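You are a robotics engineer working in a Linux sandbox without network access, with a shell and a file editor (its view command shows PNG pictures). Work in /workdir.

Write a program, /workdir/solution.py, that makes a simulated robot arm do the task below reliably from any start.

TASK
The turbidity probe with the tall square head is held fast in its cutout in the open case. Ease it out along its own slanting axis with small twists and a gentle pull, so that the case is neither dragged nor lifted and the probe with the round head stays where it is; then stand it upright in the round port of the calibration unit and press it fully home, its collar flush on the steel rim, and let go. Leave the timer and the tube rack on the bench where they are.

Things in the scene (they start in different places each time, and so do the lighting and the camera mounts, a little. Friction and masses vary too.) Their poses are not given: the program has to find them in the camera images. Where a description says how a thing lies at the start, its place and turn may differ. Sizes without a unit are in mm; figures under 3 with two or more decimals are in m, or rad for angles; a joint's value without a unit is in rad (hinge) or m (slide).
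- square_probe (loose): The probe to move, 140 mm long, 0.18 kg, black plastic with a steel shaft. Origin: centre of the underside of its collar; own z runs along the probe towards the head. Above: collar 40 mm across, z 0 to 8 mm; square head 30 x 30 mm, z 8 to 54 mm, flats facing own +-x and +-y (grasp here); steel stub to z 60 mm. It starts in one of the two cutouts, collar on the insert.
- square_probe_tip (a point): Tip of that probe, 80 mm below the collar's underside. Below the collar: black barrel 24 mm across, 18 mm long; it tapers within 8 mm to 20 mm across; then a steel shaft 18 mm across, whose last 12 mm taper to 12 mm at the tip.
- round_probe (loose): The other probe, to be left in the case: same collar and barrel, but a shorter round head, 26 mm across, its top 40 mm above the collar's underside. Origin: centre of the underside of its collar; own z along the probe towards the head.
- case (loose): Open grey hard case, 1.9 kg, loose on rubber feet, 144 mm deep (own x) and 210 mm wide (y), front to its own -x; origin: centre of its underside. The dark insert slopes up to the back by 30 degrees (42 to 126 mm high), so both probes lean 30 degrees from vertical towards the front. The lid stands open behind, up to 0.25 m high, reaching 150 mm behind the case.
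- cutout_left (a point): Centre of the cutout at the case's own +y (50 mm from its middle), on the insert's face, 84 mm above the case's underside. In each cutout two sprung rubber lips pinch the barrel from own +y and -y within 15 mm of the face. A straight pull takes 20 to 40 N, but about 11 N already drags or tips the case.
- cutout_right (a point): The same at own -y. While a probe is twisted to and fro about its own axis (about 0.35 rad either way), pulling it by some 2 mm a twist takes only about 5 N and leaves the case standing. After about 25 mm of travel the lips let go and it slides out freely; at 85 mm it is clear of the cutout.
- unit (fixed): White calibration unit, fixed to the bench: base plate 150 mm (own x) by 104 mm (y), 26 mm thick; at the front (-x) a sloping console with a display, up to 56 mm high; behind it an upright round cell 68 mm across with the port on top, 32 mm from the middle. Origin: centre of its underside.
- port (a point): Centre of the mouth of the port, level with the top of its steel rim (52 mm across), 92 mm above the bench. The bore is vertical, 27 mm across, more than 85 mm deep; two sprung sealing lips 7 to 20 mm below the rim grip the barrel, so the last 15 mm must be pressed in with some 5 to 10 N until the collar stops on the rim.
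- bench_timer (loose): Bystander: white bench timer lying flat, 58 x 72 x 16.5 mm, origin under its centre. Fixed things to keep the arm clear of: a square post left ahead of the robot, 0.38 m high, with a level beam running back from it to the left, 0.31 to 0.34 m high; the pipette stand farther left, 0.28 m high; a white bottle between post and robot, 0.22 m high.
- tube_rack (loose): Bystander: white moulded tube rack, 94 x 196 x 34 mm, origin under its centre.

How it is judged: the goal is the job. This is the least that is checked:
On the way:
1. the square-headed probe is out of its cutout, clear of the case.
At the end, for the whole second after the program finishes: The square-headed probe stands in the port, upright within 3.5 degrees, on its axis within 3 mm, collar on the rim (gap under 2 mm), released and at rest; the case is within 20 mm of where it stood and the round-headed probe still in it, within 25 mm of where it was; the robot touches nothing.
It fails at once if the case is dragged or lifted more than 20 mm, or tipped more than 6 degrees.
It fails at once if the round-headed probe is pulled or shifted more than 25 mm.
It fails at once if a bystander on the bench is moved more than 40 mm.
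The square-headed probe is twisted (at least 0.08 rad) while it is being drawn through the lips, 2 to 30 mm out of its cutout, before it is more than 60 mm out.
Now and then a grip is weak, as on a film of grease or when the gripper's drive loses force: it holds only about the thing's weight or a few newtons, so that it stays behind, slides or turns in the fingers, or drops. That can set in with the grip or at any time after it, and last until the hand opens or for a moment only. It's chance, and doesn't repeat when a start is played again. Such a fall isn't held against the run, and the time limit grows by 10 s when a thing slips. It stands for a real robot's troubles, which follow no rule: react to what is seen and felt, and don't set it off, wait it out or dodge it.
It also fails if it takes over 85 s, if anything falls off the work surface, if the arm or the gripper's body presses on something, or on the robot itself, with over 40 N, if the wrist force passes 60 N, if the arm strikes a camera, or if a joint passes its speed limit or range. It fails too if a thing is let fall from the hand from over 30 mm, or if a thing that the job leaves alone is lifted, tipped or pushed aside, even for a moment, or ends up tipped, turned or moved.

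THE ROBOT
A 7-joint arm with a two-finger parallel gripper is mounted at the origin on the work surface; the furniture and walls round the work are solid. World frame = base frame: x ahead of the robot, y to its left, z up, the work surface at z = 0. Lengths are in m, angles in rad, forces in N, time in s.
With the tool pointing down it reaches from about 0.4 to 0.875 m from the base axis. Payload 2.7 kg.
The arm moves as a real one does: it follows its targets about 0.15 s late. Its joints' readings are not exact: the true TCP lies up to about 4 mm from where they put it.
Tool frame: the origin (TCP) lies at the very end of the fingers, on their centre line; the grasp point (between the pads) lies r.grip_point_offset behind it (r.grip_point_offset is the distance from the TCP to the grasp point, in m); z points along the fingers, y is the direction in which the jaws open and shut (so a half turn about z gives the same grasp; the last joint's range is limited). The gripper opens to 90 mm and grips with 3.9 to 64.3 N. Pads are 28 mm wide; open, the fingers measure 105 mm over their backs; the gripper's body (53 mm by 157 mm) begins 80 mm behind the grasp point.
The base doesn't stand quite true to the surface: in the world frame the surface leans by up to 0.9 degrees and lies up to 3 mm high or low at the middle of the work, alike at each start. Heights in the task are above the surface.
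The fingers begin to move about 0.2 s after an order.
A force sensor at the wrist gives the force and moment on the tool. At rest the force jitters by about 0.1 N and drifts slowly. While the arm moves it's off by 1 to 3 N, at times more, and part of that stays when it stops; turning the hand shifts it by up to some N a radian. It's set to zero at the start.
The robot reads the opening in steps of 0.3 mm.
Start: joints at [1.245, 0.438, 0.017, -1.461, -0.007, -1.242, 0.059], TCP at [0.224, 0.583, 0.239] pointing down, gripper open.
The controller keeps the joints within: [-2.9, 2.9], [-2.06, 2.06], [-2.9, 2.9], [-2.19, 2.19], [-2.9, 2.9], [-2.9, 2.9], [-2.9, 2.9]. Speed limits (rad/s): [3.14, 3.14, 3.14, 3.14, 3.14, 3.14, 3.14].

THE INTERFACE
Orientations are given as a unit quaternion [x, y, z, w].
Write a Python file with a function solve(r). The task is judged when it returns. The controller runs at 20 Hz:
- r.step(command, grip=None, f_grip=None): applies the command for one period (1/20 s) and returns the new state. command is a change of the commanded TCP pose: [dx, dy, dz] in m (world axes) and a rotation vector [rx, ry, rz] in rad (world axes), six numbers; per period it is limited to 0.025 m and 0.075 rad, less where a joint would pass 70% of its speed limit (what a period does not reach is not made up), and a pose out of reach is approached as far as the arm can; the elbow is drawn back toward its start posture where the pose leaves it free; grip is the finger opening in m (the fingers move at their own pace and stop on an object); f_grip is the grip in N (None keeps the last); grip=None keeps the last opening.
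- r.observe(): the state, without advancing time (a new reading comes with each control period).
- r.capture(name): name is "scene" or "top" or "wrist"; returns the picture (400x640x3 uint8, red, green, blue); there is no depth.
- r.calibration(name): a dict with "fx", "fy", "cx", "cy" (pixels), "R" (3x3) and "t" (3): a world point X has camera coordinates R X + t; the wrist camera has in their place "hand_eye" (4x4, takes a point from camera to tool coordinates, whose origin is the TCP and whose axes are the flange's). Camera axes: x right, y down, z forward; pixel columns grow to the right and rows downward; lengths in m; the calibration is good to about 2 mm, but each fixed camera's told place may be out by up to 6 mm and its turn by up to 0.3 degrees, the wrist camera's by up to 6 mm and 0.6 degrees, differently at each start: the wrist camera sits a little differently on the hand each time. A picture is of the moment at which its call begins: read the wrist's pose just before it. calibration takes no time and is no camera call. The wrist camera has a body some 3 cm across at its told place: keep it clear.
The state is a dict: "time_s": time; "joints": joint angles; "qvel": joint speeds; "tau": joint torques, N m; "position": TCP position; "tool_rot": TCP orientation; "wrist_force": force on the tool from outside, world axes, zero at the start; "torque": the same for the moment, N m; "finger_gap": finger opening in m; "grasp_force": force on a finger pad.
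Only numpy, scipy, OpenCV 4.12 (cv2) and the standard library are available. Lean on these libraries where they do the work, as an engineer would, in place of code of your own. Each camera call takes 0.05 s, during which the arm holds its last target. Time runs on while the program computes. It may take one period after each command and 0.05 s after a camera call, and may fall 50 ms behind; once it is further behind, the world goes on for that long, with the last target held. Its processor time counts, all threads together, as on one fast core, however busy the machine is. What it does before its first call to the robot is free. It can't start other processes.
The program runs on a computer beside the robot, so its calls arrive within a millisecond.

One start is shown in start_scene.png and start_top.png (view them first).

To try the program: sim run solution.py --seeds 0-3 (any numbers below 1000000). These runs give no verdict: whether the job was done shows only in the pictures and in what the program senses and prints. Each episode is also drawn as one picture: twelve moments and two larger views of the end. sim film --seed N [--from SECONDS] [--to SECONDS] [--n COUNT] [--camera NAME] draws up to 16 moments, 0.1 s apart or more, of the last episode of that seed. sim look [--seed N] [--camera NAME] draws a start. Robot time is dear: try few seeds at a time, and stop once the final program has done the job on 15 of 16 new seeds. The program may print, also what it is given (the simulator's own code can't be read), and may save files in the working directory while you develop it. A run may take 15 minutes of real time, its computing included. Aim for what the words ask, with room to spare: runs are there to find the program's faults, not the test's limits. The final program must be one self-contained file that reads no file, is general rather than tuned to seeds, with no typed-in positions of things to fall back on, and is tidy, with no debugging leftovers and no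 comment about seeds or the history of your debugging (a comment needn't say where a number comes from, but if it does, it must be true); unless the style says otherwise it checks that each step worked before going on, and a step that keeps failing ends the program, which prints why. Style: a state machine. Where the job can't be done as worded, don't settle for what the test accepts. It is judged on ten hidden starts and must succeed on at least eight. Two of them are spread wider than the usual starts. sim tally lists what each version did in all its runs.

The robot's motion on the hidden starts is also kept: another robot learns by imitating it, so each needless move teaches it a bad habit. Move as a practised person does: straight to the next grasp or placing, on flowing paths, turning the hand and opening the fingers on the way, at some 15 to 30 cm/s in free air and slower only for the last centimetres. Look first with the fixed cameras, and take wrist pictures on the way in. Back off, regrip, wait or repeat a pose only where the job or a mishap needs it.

View /workdir/start_scene.png

View /workdir/start_top.png

```bash
cd /workdir; ls -la; sim --help; sim run --help; sim look --help; sim film --help; nproc; python3 -V
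```

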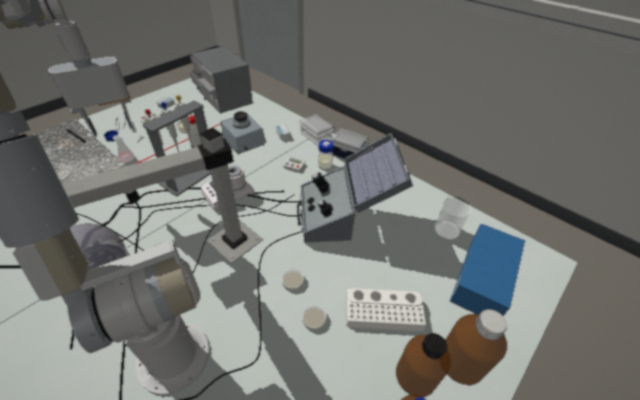

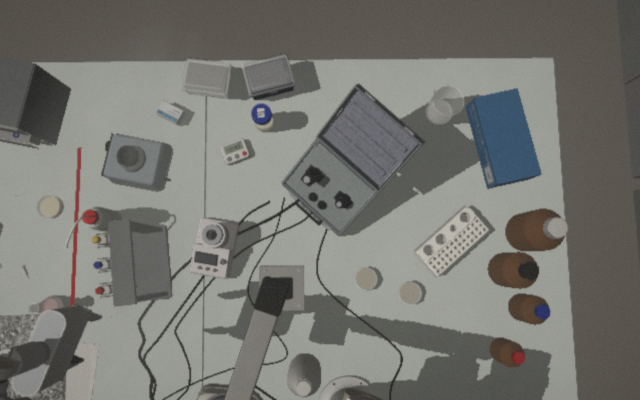

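```text
total 692
drwxr-xr-x  3 agent agent   4096 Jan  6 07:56 .
drwxr-xr-x 23 root  root    4096 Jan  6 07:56 ..
drwxr-xr-x  2 agent agent   4096 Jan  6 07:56 pics
-rw-r--r--  1 agent agent 310790 Jan  1  1970 start_scene.png
-rw-r--r--  1 agent agent 383026 Jan  1  1970 start_top.png
usage: sim [-h] {run,look,film,tally} ...

positional arguments:
  {run,look,film,tally}

options:
  -h, --help            show this help message and exit
usage: sim run [-h] [--seeds SEEDS] [--film] program

positional arguments:
  program

options:
  -h, --help     show this help message and exit
  --seeds SEEDS
  --film
usage: sim look [-h] [--seed SEED] [--camera CAMERA]

options:
  -h, --help       show this help message and exit
  --seed SEED
  --camera CAMERA
usage: sim film [-h] [--seed SEED] [--from START] [--to STOP] [--n N]
                [--camera CAMERA]

options:
  -h, --help       show this help message and exit
  --seed SEED
  --from START
  --to STOP
  --n N
  --camera CAMERA
4
Python 3.13.15
```

```bash
cd /workdir; mkdir -p d; cat > grab.py <<'E'
import numpy as np, cv2, pickle, os, time
def solve(r):
    s=r.observe()
    D={'s':s,'off':r.grip_point_offset}
    for n in('scene','top','wrist'):
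        D[n]=r.capture(n); D['c'+n]=r.calibration(n)
    i=0
    while os.path.exists(f'd/g{i}.pkl'): i+=1
    pickle.dump(D,open(f'd/g{i}.pkl','wb'))
    np.set_printoptions(precision=4,suppress=True)
    print(i,{k:v for k,v in D.items() if k not in('scene','top','wrist')})
E
sim run grab.py --seeds 0-1; ls -R . | head -40
```

```text
seed 0: ran (1.45 s)
  peaks (forces smoothed over 0.04 s; joint_speed as a share of its limit): {'wrist_N': 0.02, 'joint_speed': 0.0}
  printed:
    1 {'s': {'time_s': 0.0, 'joints': array([ 1.2451,  0.4393,  0.0166, -1.4623, -0.0073, -1.2418,  0.0585]), 'qvel': array([-0.0019, -0.0009, -0.0017,  0.0003,  0.0004,  0.0019,  0.0002]), 'tau': array([ -0.1215, -28.5221,  -1.105 ,  11.4143,  -0.5523,  -0.0036,
             0.0121]), 'position': array([0.224 , 0.5831, 0.2376]), 'tool_rot': array([ 0.8242,  0.5663, -0.0007,  0.0005]), 'wrist_force': array([0., 0., 0.]), 'torque': array([-0.002 , -0.0013, -0.003 ]), 'grasp_force': 0.0, 'finger_gap': 0.08968000000000001}, 'off': 0.0115, 'cscene': {'fx': 351.3428021452361, 'fy': 351.3428021452361, 'cx': 314.05604518128683, 'cy': 200.36081923328533, 'R': array([[ 0.66  , -0.7509, -0.0234],
           [-0.5484, -0.4603, -0.6982],
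           [ 0.5135,  0.4736, -0.7155]]), 't': array([-0.2965,  0.3566,  0.8066])}, 'ctop': {'fx': 516.0357172392903, 'fy': 516.0357172392903, 'cx': 321.72425399410037, 'cy': 197.88729373904113, 'R': array([[ 0.0027, -1.    ,  0.0074],
           [-0.9946, -0.0034, -0.1041],
           [ 0.1042, -0.0071, -0.9945]]), 't': array([0.0779, 0.5417, 1.3387])}, 'cwrist': {'fx': 284.553217117956, 'fy': 284.553217117956, 'cx': 321.4209624562762, 'cy': 199.19126640413273, 'hand_eye': array([[ 0.0007, -0.9603, -0.279 ,  0.0837],
           [ 1.    ,  0.0005,  0.0008,  0.0058],
           [-0.0006, -0.279 ,  0.9603, -0.1791],
           [ 0.    ,  0.    ,  0.    ,  1.    ]])}}
seed 1: ran (1.45 s)
  peaks (forces smoothed over 0.04 s; joint_speed as a share of its limit): {'wrist_N': 0.02, 'joint_speed': 0.0}
  printed:
    0 {'s': {'time_s': 0.0, 'joints': array([ 1.2451,  0.4393,  0.0166, -1.4623, -0.0073, -1.2418,  0.0585]), 'qvel': array([-0.0016, -0.0002,  0.0017,  0.0019,  0.0006,  0.0005,  0.0007]), 'tau': array([ -0.1197, -28.509 ,  -1.0987,  11.4299,  -0.5406,   0.0014,
             0.0119]), 'position': array([0.224 , 0.5831, 0.2376]), 'tool_rot': array([ 0.8242,  0.5663, -0.0007,  0.0005]), 'wrist_force': array([0., 0., 0.]), 'torque': array([ 0.0029, -0.0067,  0.002 ]), 'grasp_force': 0.0, 'finger_gap': 0.08968000000000001}, 'off': 0.0115, 'cscene': {'fx': 351.3428021452361, 'fy': 351.3428021452361, 'cx': 314.05604518128683, 'cy': 200.36081923328533, 'R': array([[ 0.6676, -0.7445, -0.0021],
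           [-0.5284, -0.4718, -0.7058],
           [ 0.5245,  0.4723, -0.7084]]), 't': array([-0.308 ,  0.3772,  0.785 ])}, 'ctop': {'fx': 516.0357172392903, 'fy': 516.0357172392903, 'cx': 321.72425399410037, 'cy': 197.88729373904113, 'R': array([[-0.0192, -0.9998,  0.0107],
           [-0.9966,  0.0183, -0.0798],
           [ 0.0796, -0.0122, -0.9967]]), 't': array([0.0715, 0.5065, 1.3475])}, 'cwrist': {'fx': 284.553217117956, 'fy': 284.553217117956, 'cx': 321.4209624562762, 'cy': 199.19126640413273, 'hand_eye': array([[ 0.0007, -0.9603, -0.279 ,  0.0837],
           [ 1.    ,  0.0005,  0.0008,  0.0058],
           [-0.0006, -0.279 ,  0.9603, -0.1791],
           [ 0.    ,  0.    ,  0.    ,  1.    ]])}}
2 run
.:
d
grab.py
pics
start_scene.png
start_top.png

./d:
g0.pkl
g1.pkl

./pics:
```

```bash
cd /workdir; rm d/*; cat > grab.py <<'E'
import numpy as np, cv2, pickle, os, time
def solve(r):
    s=r.observe()
    D={'s':s,'off':r.grip_point_offset}
    for n in('scene','top','wrist'):
        D[n]=r.capture(n); D['c'+n]=r.calibration(n)
    k='%05d'%(abs(D['ctop']['t'][0]*1e7)%100000)
    pickle.dump(D,open(f'd/g{k}.pkl','wb'))
    print(k)
E
sim run grab.py --seeds 0-15 | tee g.log | tr '\n' ' ' | sed 's/peaks[^}]*}//g'; sim look --seed 0; sim look --seed 0 --camera foo; ls pics
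```

```text
seed 0: ran (1.45 s)      printed:     78847 seed 1: ran (1.45 s)      printed:     14549 seed 2: ran (1.45 s)      printed:     27544 seed 3: ran (1.45 s)      printed:     30288 seed 4: ran (1.45 s)      printed:     47849 seed 5: ran (1.45 s)      printed:     40400 seed 6: ran (1.45 s)      printed:     46591 seed 7: ran (1.45 s)      printed:     00786 seed 8: ran (1.45 s)      printed:     06056 seed 9: ran (1.45 s)      printed:     80413 seed 10: ran (1.45 s)      printed:     08581 seed 11: ran (1.45 s)      printed:     35415 seed 12: ran (1.45 s)      printed:     80828 seed 13: ran (1.45 s)      printed:     50556 seed 14: ran (1.45 s)      printed:     41926 seed 15: ran (1.45 s)      printed:     81917 16 run picture: /workdir/pics/look_1.png
look_1.png
refused: cameras: scene, top, wrist
```

```bash
cd /workdir; python3 - <<'E'
import re,os,pickle,cv2,numpy as np
t=open('g.log').read()
for s,k in re.findall(r'seed (\d+):.*?printed:\s+(\d+)',t,re.S): os.rename(f'd/g{k}.pkl',f'd/s{s}.pkl')
D=[pickle.load(open(f'd/s{i}.pkl','rb')) for i in range(16)]
for j in range(2):
  ims=[d['top'][20:340,120:520,::-1] for d in D[8*j:8*j+8]]
  cv2.imwrite(f'm{j}.png',np.vstack([np.hstack(ims[:4]),np.hstack(ims[4:])]))
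d=D[0]
cv2.imwrite('a.png',np.vstack([cv2.resize(d['top'][70:300,170:450,::-1],None,fx=4,fy=4,interpolation=cv2.INTER_CUBIC)]))
cv2.imwrite('b.png',np.vstack([cv2.resize(d['scene'][100:300,170:450,::-1],None,fx=4,fy=4,interpolation=cv2.INTER_CUBIC)]))
cv2.imwrite('c.png',d['wrist'][...,::-1])
for d in D:
  print([np.round(-d[c]['R'].T@d[c]['t'],3) for c in('ctop','cscene')])
E
```

View /workdir/m0.png

View /workdir/m1.png

View /workdir/a.png

View /workdir/b.png

View /workdir/c.png

View /workdir/pics/look_1.png

```text
[array([0.399, 0.089, 1.387]), array([-0.023, -0.441,  0.819])]
[array([0.399, 0.079, 1.383]), array([-0.007, -0.422,  0.822])]
[array([0.385, 0.071, 1.412]), array([-0.028, -0.441,  0.828])]
[array([0.401, 0.071, 1.407]), array([-0.018, -0.429,  0.832])]
[array([0.401, 0.077, 1.379]), array([-0.012, -0.418,  0.843])]
[array([0.376, 0.077, 1.41 ]), array([-0.016, -0.413,  0.82 ])]
[array([0.383, 0.058, 1.41 ]), array([-0.005, -0.413,  0.844])]
[array([0.4  , 0.087, 1.379]), array([-0.037, -0.434,  0.816])]
[array([0.374, 0.084, 1.401]), array([-0.038, -0.421,  0.839])]
[array([0.373, 0.072, 1.407]), array([-0.026, -0.408,  0.82 ])]
[array([0.388, 0.073, 1.413]), array([-0.036, -0.419,  0.818])]
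[array([0.376, 0.075, 1.381]), array([-0.036, -0.417,  0.84 ])]
[array([0.38 , 0.069, 1.412]), array([-0.007, -0.425,  0.835])]
[array([0.399, 0.063, 1.389]), array([-0.019, -0.423,  0.821])]
[array([0.375, 0.073, 1.381]), array([-0.017, -0.425,  0.818])]
[array([0.379, 0.061, 1.38 ]), array([-0.042, -0.427,  0.816])]
```

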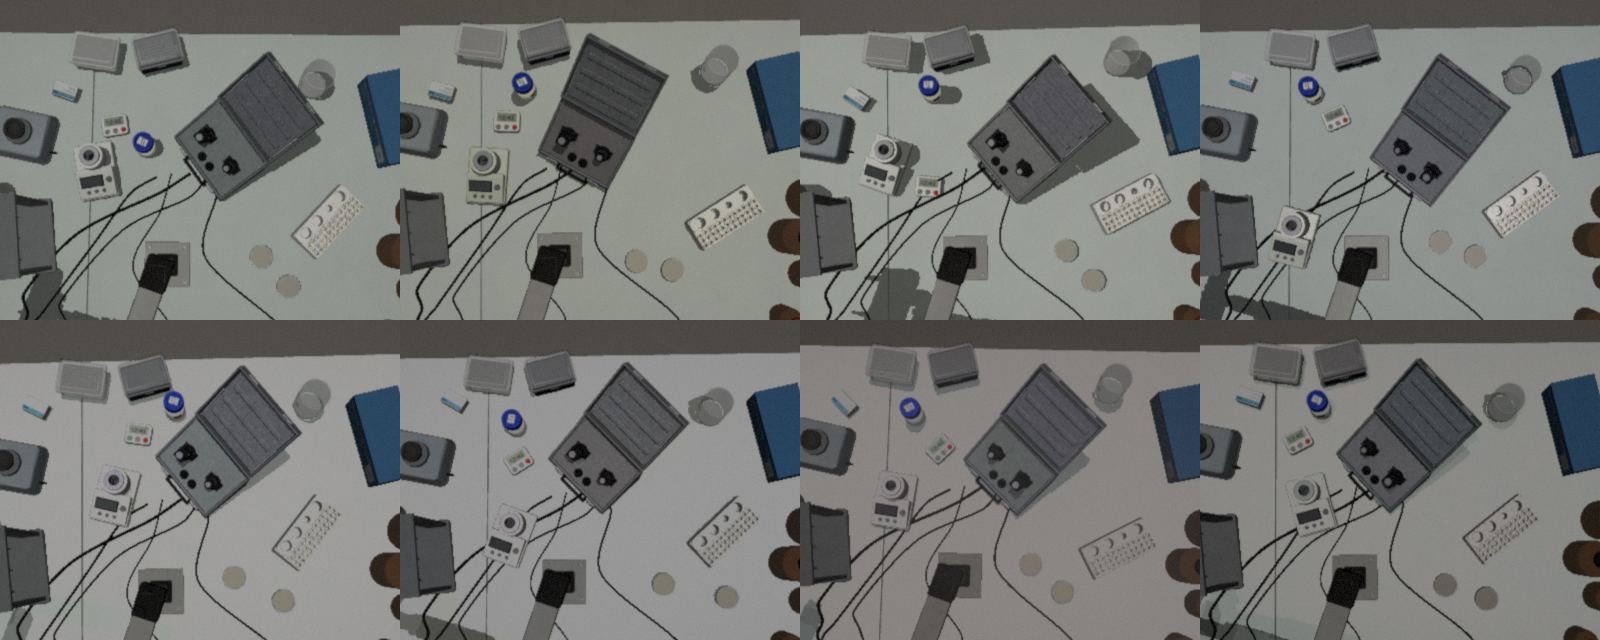

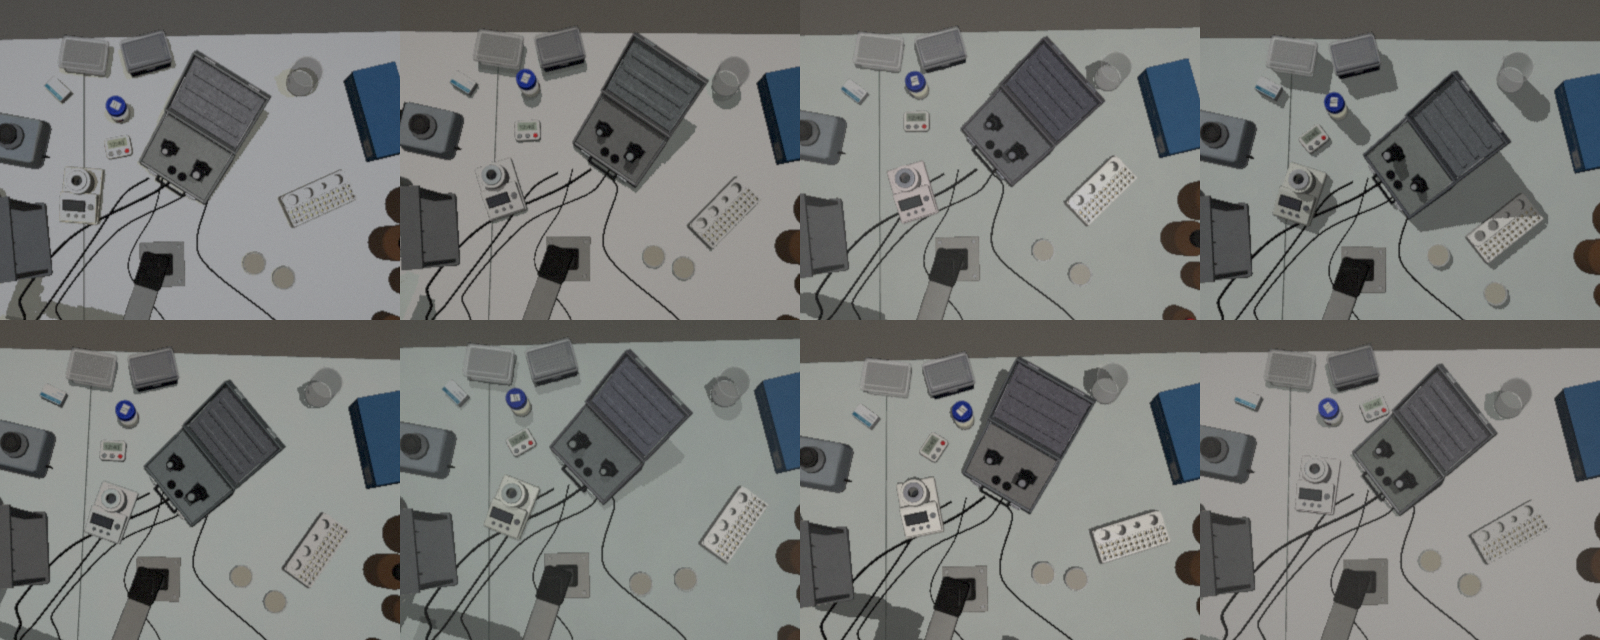

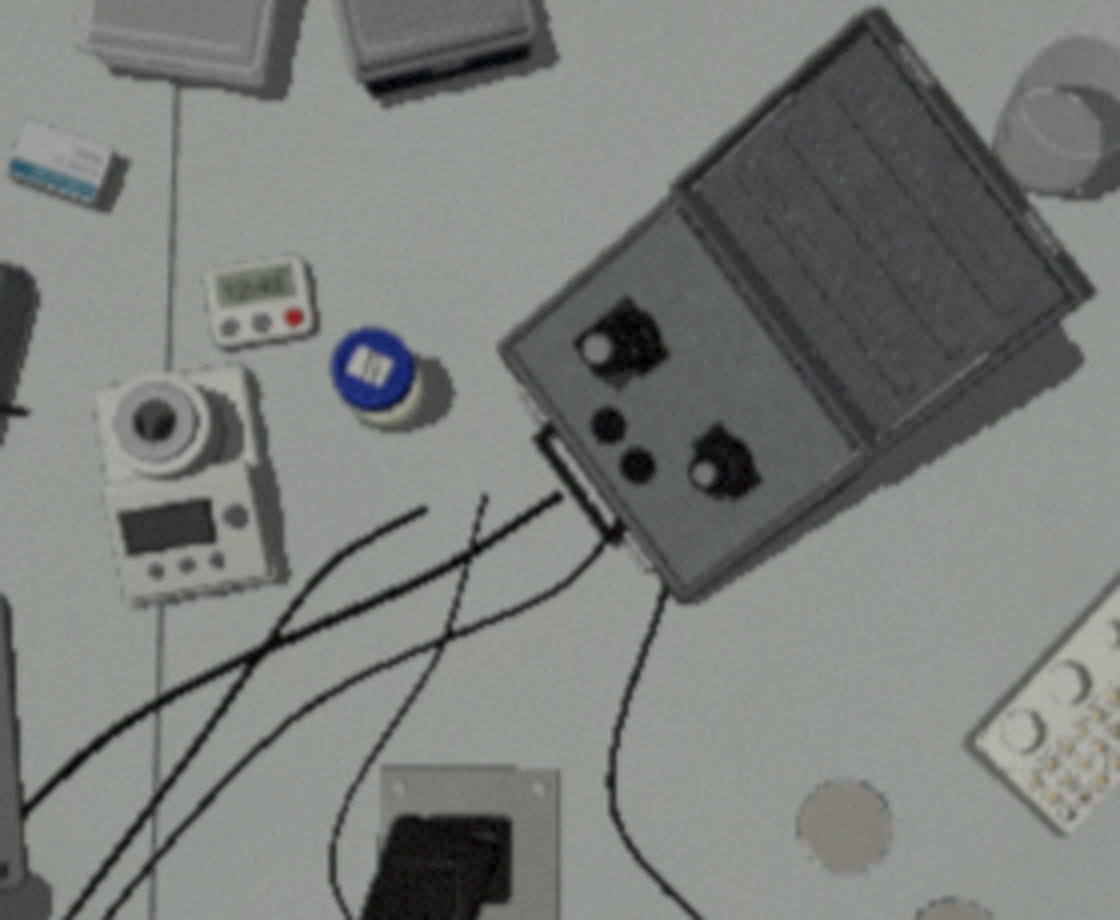

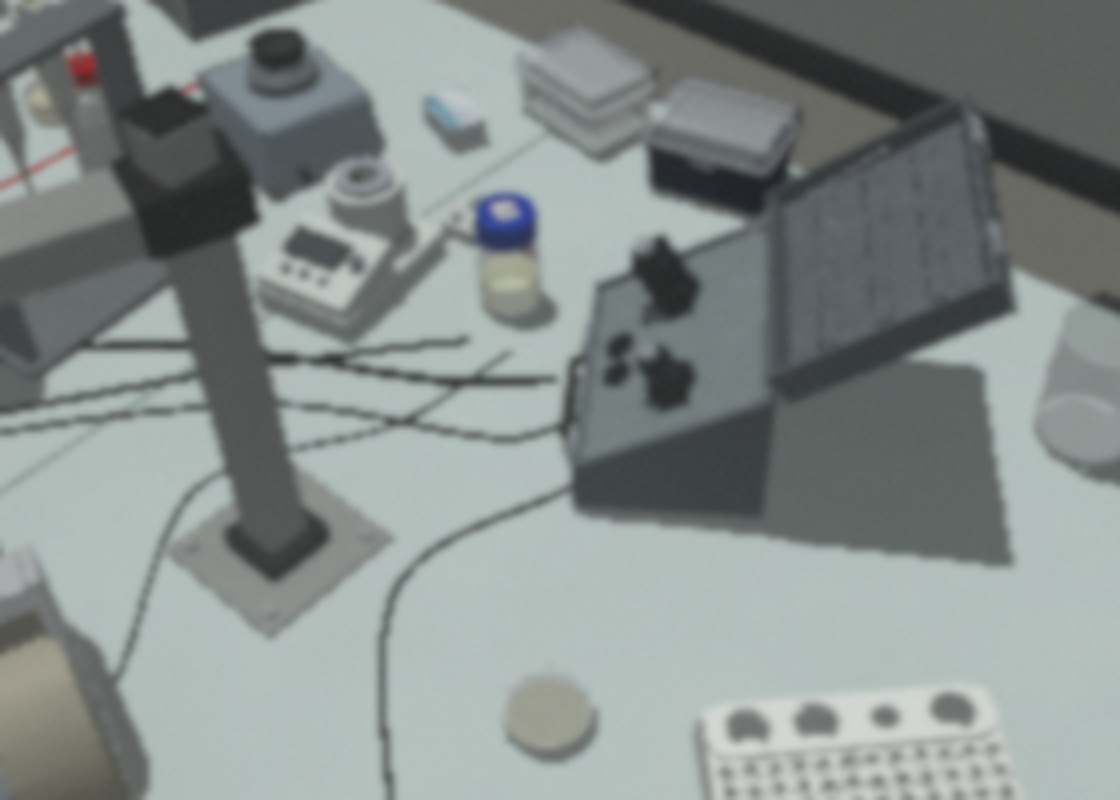

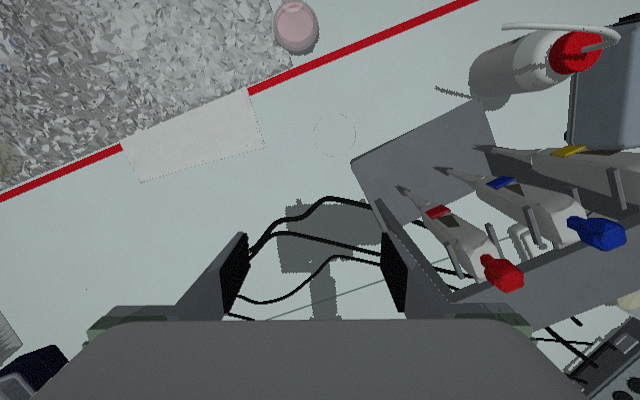

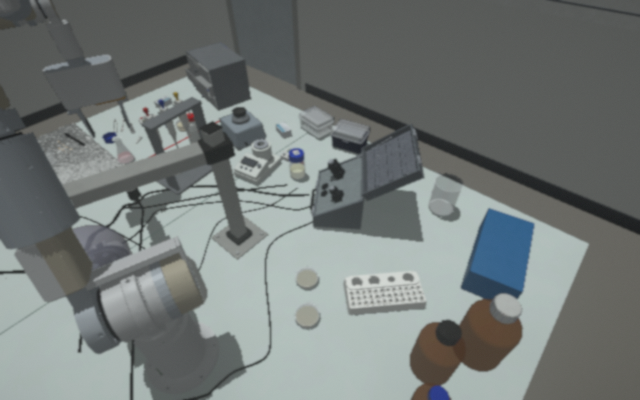

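```bash
cd /workdir; cat > util.py <<'E'
import pickle,cv2,numpy as np
np.set_printoptions(precision=4,suppress=True,linewidth=160)
def load(i): return pickle.load(open(f'd/s{i}.pkl','rb'))
def K(c): return np.array([[c['fx'],0,c['cx']],[0,c['fy'],c['cy']],[0,0,1]])
def back(c,u,v,z):
    o=-c['R'].T@c['t']; d=c['R'].T@np.linalg.solve(K(c),[u,v,1]); return o+d*(z-o[2])/d[2]
def proj(c,X):
    p=(np.asarray(X)@c['R'].T+c['t'])@K(c).T; return p[...,:2]/p[...,2:]
E
python3 - <<'E'
from util import *
d=load(0)
cv2.imwrite('a.png',cv2.resize(d['top'][150:400,0:400,::-1],None,fx=3,fy=3,interpolation=cv2.INTER_CUBIC))
c=d['ctop']
f=lambda u,v,z: back(c,170+(u+.5)/4-.5,70+(v+.5)/4-.5,z)
print('stubs',f(597,349,.136),f(704,472,.119),'port',f(155,419,.092),'post',f(450,860,.38))
print('holes',f(608,427,.058),f(637,466,.058))
print('corners',f(498,345,.042),f(682,604,.042),f(675,190,.126),f(875,450,.126),f(875,5,.25),f(1097,293,.25))
W=[load(i)['wrist'][200:360,160:480,::-1] for i in range(8)]
cv2.imwrite('c.png',cv2.resize(np.vstack([np.hstack(W[i:i+2]) for i in range(0,8,2)]),None,fx=2.2,fy=2.2,interpolation=cv2.INTER_CUBIC))
for i in range(16): print(load(i)['cwrist']['hand_eye'][:3,3],load(i)['cwrist']['fx'],load(i)['s']['position'])
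E
```

View /workdir/a.png

View /workdir/c.png

```text
stubs [0.6315 0.0876 0.136 ] [0.5577 0.0211 0.119 ] port [0.5936 0.3671 0.092 ] post [0.3362 0.1579 0.38  ]
holes [0.5946 0.0802 0.058 ] [0.5691 0.0613 0.058 ]
corners [0.6514 0.1529 0.042 ] [0.4805 0.0315 0.042 ] [0.7343 0.0392 0.126 ] [ 0.5709 -0.0841  0.126 ] [ 0.8095 -0.0698  0.25  ] [ 0.6433 -0.1927  0.25  ]
[ 0.0837  0.0058 -0.1791] 284.553217117956 [0.224  0.5831 0.2376]
[ 0.0837  0.0058 -0.1791] 284.553217117956 [0.224  0.5831 0.2376]
[ 0.0837  0.0058 -0.1791] 284.553217117956 [0.224  0.5831 0.2376]
[ 0.0837  0.0058 -0.1791] 284.553217117956 [0.224  0.5831 0.2376]
[ 0.0837  0.0058 -0.1791] 284.553217117956 [0.224  0.5831 0.2376]
[ 0.0837  0.0058 -0.1791] 284.553217117956 [0.224  0.583  0.2376]
[ 0.0837  0.0058 -0.1791] 284.553217117956 [0.224  0.5831 0.2376]
[ 0.0837  0.0058 -0.1791] 284.553217117956 [0.224  0.583  0.2376]
[ 0.0837  0.0058 -0.1791] 284.553217117956 [0.224  0.5831 0.2376]
[ 0.0837  0.0058 -0.1791] 284.553217117956 [0.224  0.5831 0.2376]
[ 0.0837  0.0058 -0.1791] 284.553217117956 [0.224  0.5831 0.2376]
[ 0.0837  0.0058 -0.1791] 284.553217117956 [0.224  0.583  0.2376]
[ 0.0837  0.0058 -0.1791] 284.553217117956 [0.224  0.5831 0.2376]
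[ 0.0837  0.0058 -0.1791] 284.553217117956 [0.224  0.5831 0.2376]
[ 0.0837  0.0058 -0.1791] 284.553217117956 [0.224  0.583  0.2376]
[ 0.0837  0.0058 -0.1791] 284.553217117956 [0.224  0.5831 0.2376]
```

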